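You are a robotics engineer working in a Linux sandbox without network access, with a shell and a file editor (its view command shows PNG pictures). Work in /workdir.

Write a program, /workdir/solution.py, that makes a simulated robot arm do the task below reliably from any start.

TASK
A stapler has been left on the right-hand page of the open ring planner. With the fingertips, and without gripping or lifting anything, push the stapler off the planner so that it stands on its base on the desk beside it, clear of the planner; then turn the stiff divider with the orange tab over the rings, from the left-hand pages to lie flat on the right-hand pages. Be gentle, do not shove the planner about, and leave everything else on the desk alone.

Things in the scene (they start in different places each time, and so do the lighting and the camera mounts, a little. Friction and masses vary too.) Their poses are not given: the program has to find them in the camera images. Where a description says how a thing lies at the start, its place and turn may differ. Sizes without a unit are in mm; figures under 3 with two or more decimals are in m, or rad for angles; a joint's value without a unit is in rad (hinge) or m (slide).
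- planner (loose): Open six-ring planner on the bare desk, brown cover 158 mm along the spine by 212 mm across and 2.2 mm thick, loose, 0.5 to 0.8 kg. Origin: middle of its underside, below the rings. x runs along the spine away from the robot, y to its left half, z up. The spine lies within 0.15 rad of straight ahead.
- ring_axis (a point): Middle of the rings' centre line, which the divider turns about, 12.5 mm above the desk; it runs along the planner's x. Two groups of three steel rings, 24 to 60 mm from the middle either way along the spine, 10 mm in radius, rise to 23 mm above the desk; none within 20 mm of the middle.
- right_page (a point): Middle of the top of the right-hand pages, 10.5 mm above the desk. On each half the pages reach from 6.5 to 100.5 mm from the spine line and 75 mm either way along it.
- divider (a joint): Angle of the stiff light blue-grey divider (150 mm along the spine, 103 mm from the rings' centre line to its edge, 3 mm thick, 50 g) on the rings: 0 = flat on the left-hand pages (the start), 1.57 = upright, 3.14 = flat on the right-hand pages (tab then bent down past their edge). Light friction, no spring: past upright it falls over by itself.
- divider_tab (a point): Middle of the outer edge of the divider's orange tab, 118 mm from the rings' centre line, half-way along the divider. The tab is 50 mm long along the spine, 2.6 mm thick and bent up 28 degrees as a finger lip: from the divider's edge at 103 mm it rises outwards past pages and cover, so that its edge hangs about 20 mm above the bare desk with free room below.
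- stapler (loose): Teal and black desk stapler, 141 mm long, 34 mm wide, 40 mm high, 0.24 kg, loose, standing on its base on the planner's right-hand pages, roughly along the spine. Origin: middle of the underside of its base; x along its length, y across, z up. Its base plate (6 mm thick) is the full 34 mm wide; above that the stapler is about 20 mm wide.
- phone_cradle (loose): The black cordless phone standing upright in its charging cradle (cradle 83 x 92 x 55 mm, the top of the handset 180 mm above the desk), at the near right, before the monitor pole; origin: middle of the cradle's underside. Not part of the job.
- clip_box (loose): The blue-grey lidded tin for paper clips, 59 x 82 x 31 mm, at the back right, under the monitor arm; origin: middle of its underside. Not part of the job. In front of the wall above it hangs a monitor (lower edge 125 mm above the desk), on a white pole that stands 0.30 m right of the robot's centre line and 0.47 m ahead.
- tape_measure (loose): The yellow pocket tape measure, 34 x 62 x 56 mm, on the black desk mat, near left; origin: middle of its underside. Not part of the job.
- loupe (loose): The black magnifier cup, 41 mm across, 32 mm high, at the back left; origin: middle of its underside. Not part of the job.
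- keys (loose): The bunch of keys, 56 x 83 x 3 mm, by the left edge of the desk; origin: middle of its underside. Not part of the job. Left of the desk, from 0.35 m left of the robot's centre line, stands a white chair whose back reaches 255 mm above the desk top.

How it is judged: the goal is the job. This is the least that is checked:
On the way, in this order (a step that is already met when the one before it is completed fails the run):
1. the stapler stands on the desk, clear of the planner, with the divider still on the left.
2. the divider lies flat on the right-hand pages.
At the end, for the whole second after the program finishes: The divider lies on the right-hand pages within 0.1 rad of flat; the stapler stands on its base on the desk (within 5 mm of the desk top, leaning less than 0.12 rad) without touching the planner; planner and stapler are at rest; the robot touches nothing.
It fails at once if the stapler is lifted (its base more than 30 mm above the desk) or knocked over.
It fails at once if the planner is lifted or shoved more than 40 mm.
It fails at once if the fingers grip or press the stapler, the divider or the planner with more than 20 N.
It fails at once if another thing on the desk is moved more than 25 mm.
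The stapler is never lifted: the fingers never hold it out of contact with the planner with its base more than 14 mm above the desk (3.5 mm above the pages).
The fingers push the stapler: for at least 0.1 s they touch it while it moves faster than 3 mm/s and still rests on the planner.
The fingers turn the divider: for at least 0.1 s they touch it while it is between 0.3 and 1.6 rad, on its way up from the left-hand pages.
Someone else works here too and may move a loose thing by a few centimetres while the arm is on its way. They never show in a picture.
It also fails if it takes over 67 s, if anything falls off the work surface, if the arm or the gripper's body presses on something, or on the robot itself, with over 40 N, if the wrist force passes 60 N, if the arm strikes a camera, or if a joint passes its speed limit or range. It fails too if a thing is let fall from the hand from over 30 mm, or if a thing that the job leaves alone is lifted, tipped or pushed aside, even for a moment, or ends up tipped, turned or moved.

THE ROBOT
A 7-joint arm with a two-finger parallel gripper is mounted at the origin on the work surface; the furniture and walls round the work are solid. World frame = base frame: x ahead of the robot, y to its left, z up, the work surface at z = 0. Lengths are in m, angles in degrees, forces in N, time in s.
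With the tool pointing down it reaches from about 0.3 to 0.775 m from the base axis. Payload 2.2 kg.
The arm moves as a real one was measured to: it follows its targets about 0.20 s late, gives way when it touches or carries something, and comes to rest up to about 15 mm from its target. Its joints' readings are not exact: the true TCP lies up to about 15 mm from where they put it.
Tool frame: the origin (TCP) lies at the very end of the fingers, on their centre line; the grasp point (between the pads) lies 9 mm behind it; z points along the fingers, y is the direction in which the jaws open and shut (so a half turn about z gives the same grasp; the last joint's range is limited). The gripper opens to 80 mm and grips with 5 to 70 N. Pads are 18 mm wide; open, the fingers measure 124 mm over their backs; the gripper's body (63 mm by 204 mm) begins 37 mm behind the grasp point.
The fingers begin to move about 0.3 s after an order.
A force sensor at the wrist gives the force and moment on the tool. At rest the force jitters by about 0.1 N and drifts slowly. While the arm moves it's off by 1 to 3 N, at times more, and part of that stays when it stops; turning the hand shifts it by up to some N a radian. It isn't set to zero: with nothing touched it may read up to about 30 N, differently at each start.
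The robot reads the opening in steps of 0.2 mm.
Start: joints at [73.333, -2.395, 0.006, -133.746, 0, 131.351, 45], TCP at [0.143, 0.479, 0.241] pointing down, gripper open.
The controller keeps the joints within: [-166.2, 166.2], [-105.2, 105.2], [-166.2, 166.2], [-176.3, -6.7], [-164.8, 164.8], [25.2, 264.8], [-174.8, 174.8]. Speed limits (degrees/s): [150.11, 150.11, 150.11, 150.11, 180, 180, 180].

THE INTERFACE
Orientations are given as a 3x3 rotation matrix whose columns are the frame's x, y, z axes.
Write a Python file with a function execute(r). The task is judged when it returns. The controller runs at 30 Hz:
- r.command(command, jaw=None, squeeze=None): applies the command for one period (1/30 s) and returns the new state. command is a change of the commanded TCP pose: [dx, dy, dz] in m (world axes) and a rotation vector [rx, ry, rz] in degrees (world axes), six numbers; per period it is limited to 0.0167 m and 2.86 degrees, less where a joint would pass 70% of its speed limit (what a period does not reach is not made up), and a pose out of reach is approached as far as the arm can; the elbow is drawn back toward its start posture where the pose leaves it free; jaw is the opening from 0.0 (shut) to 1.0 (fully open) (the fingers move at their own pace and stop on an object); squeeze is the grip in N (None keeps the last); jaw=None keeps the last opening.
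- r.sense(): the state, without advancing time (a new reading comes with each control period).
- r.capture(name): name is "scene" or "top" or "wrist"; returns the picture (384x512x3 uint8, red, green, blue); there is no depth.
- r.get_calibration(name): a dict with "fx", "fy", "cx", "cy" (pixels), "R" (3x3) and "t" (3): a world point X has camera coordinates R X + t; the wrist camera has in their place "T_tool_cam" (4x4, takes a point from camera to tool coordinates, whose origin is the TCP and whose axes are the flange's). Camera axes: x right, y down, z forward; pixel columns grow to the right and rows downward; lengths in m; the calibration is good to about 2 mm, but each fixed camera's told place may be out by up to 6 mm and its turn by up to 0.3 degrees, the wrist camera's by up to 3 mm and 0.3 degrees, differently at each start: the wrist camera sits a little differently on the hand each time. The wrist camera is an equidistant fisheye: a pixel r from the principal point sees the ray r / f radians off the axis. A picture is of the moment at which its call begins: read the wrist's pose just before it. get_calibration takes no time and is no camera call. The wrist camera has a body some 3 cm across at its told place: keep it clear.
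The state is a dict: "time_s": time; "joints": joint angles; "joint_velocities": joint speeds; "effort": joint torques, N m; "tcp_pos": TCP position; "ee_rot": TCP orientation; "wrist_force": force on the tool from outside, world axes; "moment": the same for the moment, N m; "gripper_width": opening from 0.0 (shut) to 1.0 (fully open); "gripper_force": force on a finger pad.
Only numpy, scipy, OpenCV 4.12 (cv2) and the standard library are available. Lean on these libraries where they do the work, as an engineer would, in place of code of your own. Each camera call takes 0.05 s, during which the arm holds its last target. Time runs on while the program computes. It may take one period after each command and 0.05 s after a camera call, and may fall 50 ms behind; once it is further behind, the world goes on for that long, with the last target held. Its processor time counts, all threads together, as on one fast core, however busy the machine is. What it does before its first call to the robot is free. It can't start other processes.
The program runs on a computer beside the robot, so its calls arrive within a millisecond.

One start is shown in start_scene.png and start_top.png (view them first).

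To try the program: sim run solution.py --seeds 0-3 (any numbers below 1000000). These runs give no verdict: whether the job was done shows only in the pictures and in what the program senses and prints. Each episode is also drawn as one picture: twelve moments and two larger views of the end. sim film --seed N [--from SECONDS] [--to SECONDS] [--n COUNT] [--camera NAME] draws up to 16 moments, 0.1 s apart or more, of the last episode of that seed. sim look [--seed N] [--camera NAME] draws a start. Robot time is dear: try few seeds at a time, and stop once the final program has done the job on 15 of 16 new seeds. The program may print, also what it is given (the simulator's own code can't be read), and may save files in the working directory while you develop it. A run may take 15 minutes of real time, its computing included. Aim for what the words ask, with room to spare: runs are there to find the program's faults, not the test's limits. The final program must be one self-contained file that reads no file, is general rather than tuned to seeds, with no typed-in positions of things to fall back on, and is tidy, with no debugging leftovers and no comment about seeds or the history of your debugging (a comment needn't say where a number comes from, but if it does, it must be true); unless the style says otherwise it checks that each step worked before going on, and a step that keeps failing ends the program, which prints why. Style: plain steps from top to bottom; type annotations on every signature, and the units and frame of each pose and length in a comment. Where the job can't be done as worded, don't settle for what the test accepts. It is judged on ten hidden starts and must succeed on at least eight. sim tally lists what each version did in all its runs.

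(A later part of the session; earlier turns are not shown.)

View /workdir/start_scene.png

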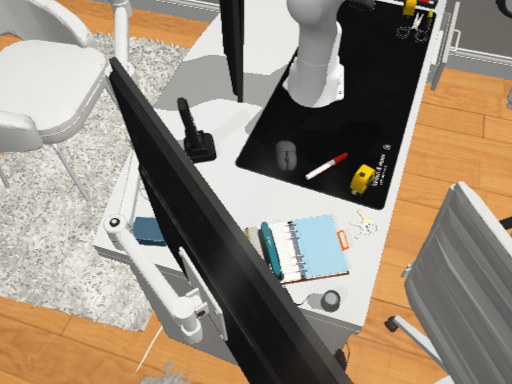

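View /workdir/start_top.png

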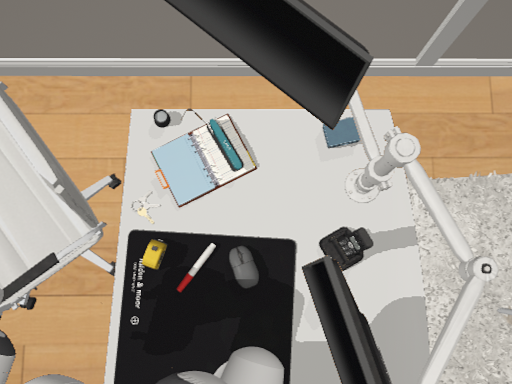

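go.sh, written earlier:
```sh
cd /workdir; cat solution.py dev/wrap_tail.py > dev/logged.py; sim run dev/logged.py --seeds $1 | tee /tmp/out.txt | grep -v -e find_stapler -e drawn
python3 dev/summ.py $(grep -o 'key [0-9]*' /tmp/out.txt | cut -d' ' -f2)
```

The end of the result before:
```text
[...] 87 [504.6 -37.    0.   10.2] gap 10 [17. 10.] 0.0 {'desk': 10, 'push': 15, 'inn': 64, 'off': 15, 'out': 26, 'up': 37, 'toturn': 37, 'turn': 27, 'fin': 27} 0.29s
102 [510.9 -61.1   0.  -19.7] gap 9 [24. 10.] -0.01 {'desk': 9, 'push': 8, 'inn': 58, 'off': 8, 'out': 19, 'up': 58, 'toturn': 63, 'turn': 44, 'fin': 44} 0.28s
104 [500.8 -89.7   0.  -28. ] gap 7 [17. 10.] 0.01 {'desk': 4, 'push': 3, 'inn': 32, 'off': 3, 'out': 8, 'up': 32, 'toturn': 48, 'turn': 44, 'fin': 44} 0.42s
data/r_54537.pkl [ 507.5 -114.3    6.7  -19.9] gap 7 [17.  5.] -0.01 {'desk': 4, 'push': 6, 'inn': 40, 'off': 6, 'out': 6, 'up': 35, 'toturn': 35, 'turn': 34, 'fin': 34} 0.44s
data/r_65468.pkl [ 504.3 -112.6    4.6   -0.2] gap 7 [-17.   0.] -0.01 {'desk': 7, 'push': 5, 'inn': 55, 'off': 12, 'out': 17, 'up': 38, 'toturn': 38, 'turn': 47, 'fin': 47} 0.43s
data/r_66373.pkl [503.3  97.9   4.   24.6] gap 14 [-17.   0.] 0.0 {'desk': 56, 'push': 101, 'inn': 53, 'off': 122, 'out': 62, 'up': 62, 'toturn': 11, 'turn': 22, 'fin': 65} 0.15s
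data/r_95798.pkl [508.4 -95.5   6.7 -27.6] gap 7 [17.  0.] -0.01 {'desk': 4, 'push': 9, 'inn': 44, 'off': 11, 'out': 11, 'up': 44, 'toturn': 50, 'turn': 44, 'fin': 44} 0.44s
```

```bash
cd /workdir && awk 'length>120' solution.py; sed -n 36,48p solution.py; bash dev/go.sh 104
```

View /tmp/m.png

```bash
cd /workdir && python3 -c "
import cv2,numpy as np
cv2.imwrite('/tmp/e.png',np.vstack([cv2.imread(f'pics/film_33_{i}.png')[675:] for i in (105,106,107)]))"
```

View /tmp/e.png

```text
# The stapler (m, stapler frame).
BASE_HALF = np.array([0.0705, 0.017])  # half size of the base plate in x and y
SIDE_Y = 0.016  # where the fingertips' leading edge is, by the readings, while they push its left side
SIDE_SLANT = np.radians(3.8)  # of the side as two fingers meet it: the hinge, at the far end, is the wider part
TEAL_Z = 0.030  # middle of the teal top

CRADLE_TOP_Z = 0.055  # of the phone's cradle, m above the desk

# Fixed furniture (m, world frame).
POLE_XY, POLE_FOOT_RADIUS = np.array([0.47, -0.30]), 0.042
MONITOR_EDGE_Z = 0.125
SIDE_MONITOR_CORNER = np.array([0.272, -0.130, 0.46])  # top of the front edge of the monitor right of the robot

seed 104: ran (47.51 s, 0.72 s of it while the program computed)
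  peaks (forces smoothed over 0.04 s; joint_speed as a share of its limit): {'wrist_N': 4.9, 'joint_speed': 0.45}
  printed:
      4.4 find_planner [508.4 -95.5   6.7 -27.6]
      4.4 locate planner [508.4 -95.5   6.7 -27.6] stapler rel [ -2.7 -63.7  10.5  -2.5] gap -74.2
      4.4 plan_push (array([  5.1, -94.5,   0. ,  17. ]), array([  22.7, -143.6,    0. ,    0. ])) grip -0.01 shift [-14.  20.   0.] top-vs-wrist [-15.4  19.5] desk 4 hand 9 arm [32, 38]
     10.4 touch -1.4
     22.1 push_stapler 
     23.8 find_planner [507.3 -97.6   6.1 -27.6]
     23.8 locate planner [507.3 -97.6   6.1 -27.6] stapler rel [  21.8 -146.    -0.     0.6] gap 9.3
     26.6 find_planner [509.  -87.9   4.4 -26.9]
     26.6 plan_turn 0.0
     30.4 touch 0.2
     35.6 turning_path reached 117.0
     41.6 turn_divider 
    Done: the divider lies on the right, the stapler stands 9 mm clear.
    key 95798
1 run
95798 forearm 20 @15s T 43.0  push_stapler horiz 1.7 z -1.2..1.8; turn_divider horiz 1.5 z -0.7..1.4; planner moved mm [ 0 -1] (0.82) q4 -153 q5 -44 q6 159
```

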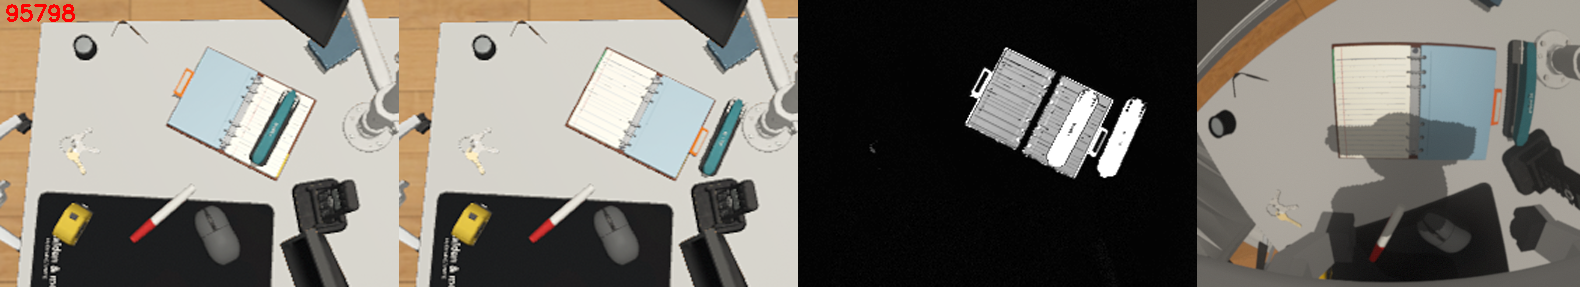

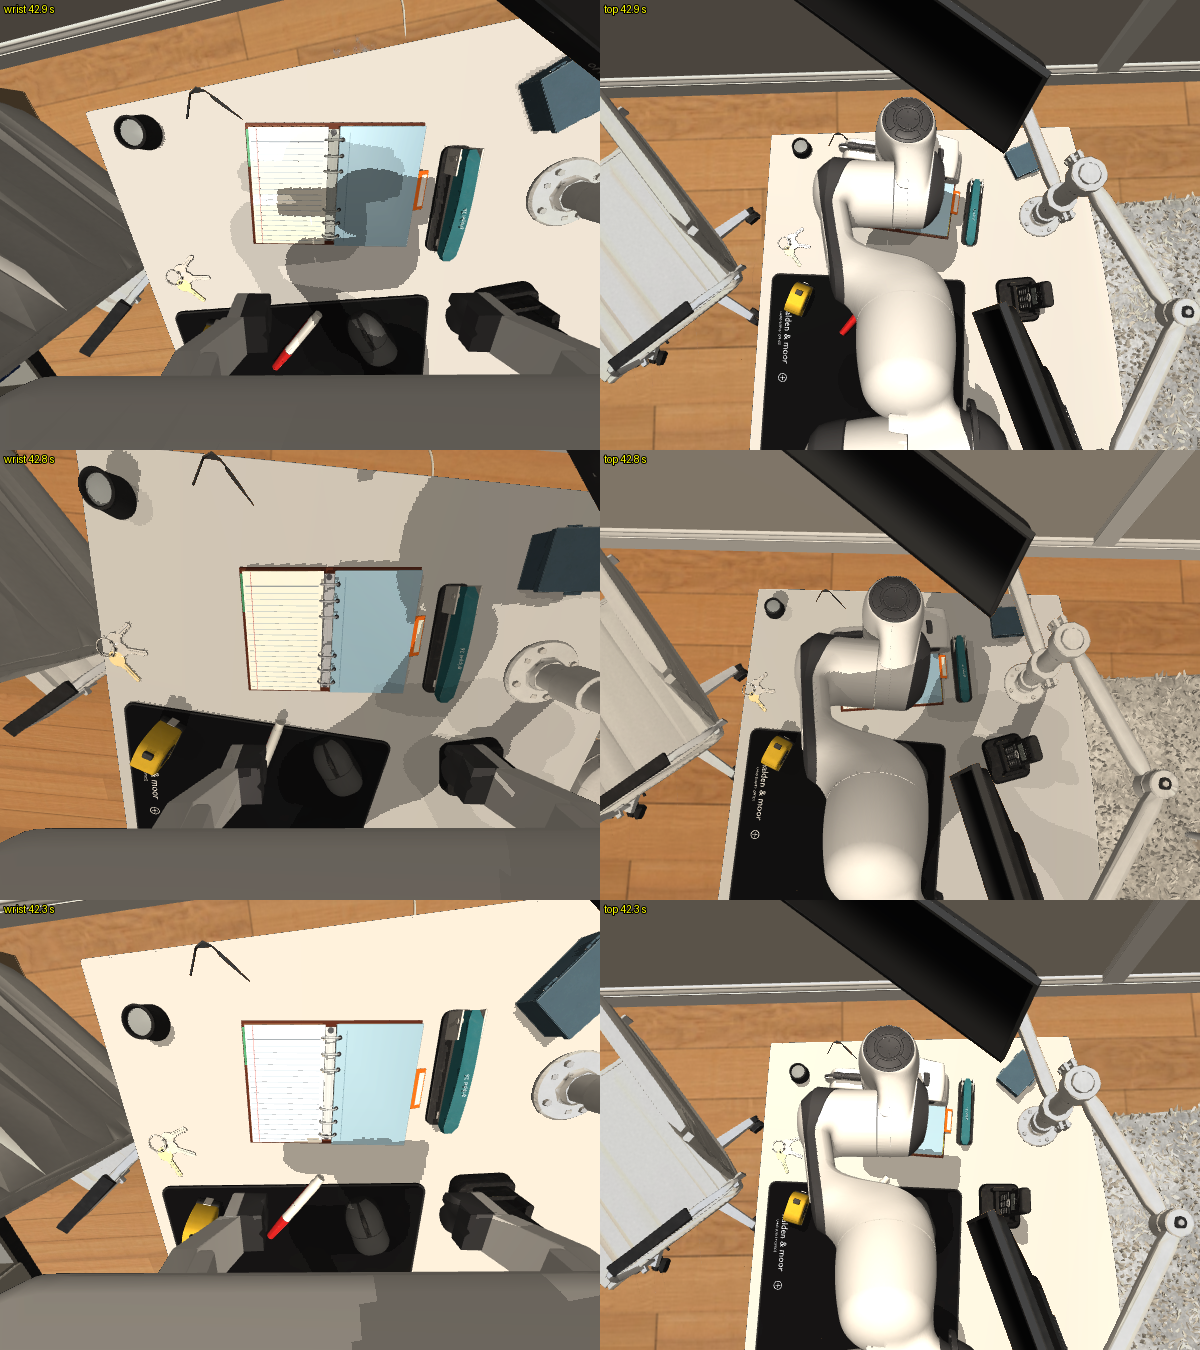

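```bash
cd /workdir && python3 - <<'EOF'
p='solution.py'
s=open(p).read()
a='''CRADLE_TOP_Z = 0.055  # of the phone's cradle, m above the desk

# Fixed furniture (m, world frame).
'''
b='''# Fixed furniture, and the height of the phone's cradle (m, world frame).
'''
assert a in s
s=s.replace(a,b).replace("MONITOR_EDGE_Z = 0.125\n","MONITOR_EDGE_Z, CRADLE_TOP_Z = 0.125, 0.055\n")
open(p,'w').write(s)
EOF
md5sum solution.py; sim run solution.py --seeds 200-203
cat > dev/ends.py <<'EOF'
import sys,glob,cv2,numpy as np
rows=[]
for s in sys.argv[1:]:
    im=cv2.imread(sorted(glob.glob(f'pics/film_*_{s}.png'))[-1])
    a=np.vstack([im[0:225,0:300],im[450:675,900:1200]])
    r=np.hstack([a,im[675:]]);cv2.putText(r,s,(320,50),0,1,(0,0,255),2);rows.append(r)
cv2.imwrite('/tmp/e.png',np.vstack(rows))
EOF
python3 dev/ends.py 200 201 202 203
```

View /tmp/e.png

```text
32c14eacdca49acd713532f02fd337c9  solution.py
seed 200: ran (43.12 s, 0.28 s of it while the program computed)
  peaks (forces smoothed over 0.04 s; joint_speed as a share of its limit): {'wrist_N': 8.11, 'joint_speed': 0.51}
  printed:
    Done: the divider lies on the right, the stapler stands 13 mm clear.
seed 201: ran (42.83 s, 0.3 s of it while the program computed)
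  peaks (forces smoothed over 0.04 s; joint_speed as a share of its limit): {'wrist_N': 8.06, 'joint_speed': 0.58}
  printed:
    Done: the divider lies on the right, the stapler stands 15 mm clear.
seed 202: ran (9.87 s, 1.49 s of it while the program computed)
  peaks (forces smoothed over 0.04 s; joint_speed as a share of its limit): {'wrist_N': 1.18, 'joint_speed': 0.23}
  printed:
    Push 1 broken off: there is no room for the stapler beside the planner.
    Push 2 broken off: there is no room for the stapler beside the planner.
    Push 3 broken off: there is no room for the stapler beside the planner.
    Stopped: there is no room for the stapler beside the planner.
seed 203: ran (43.4 s, 0.3 s of it while the program computed)
  peaks (forces smoothed over 0.04 s; joint_speed as a share of its limit): {'wrist_N': 7.01, 'joint_speed': 0.43}
  printed:
    Done: the divider lies on the right, the stapler stands 16 mm clear.
seed 200 drawn, picture: /workdir/pics/film_39_200.png
seed 201 drawn, picture: /workdir/pics/film_39_201.png
seed 202 drawn, picture: /workdir/pics/film_39_202.png
seed 203 drawn, picture: /workdir/pics/film_39_203.png
4 run
```

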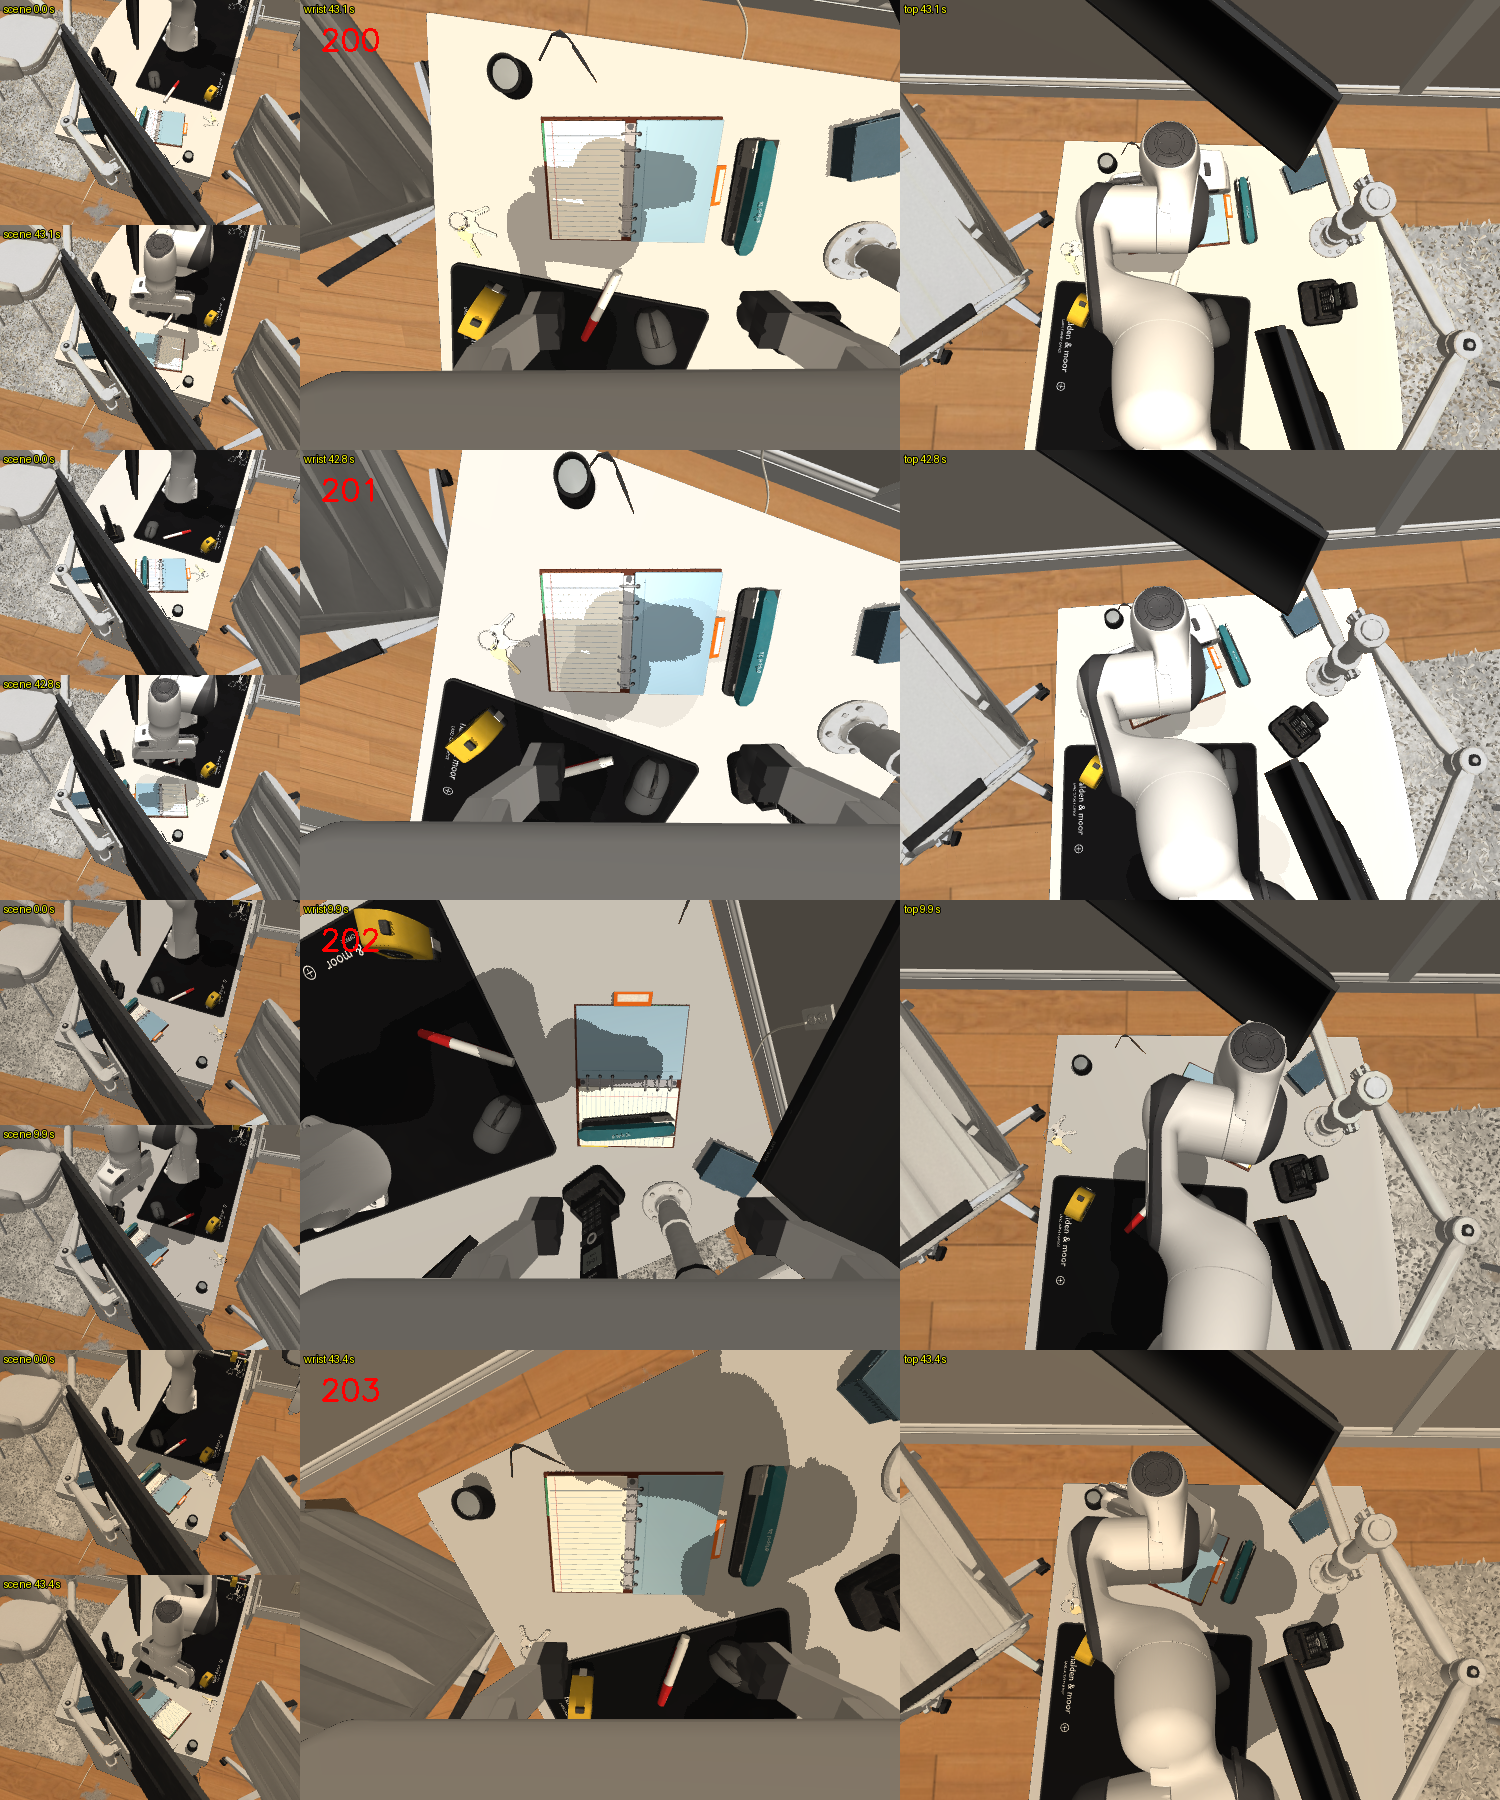

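```bash
cd /workdir && sim run solution.py --seeds 204-207 | grep -v drawn; python3 dev/ends.py 204 205 206 207
```

View /tmp/e.png

```text
seed 204: ran (43.03 s, 0.29 s of it while the program computed)
  peaks (forces smoothed over 0.04 s; joint_speed as a share of its limit): {'wrist_N': 8.46, 'joint_speed': 0.53}
  printed:
    Done: the divider lies on the right, the stapler stands 13 mm clear.
seed 205: ran (10.13 s, 1.55 s of it while the program computed)
  peaks (forces smoothed over 0.04 s; joint_speed as a share of its limit): {'wrist_N': 1.36, 'joint_speed': 0.22}
  printed:
    Push 1 broken off: there is no room for the stapler beside the planner.
    Push 2 broken off: there is no room for the stapler beside the planner.
    Push 3 broken off: there is no room for the stapler beside the planner.
    Stopped: there is no room for the stapler beside the planner.
seed 206: ran (42.82 s, 0.32 s of it while the program computed)
  peaks (forces smoothed over 0.04 s; joint_speed as a share of its limit): {'wrist_N': 4.66, 'joint_speed': 0.47}
  printed:
    Done: the divider lies on the right, the stapler stands 12 mm clear.
seed 207: ran (43.93 s, 0.29 s of it while the program computed)
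  peaks (forces smoothed over 0.04 s; joint_speed as a share of its limit): {'wrist_N': 4.82, 'joint_speed': 0.51}
  printed:
    Done: the divider lies on the right, the stapler stands 10 mm clear.
4 run
```

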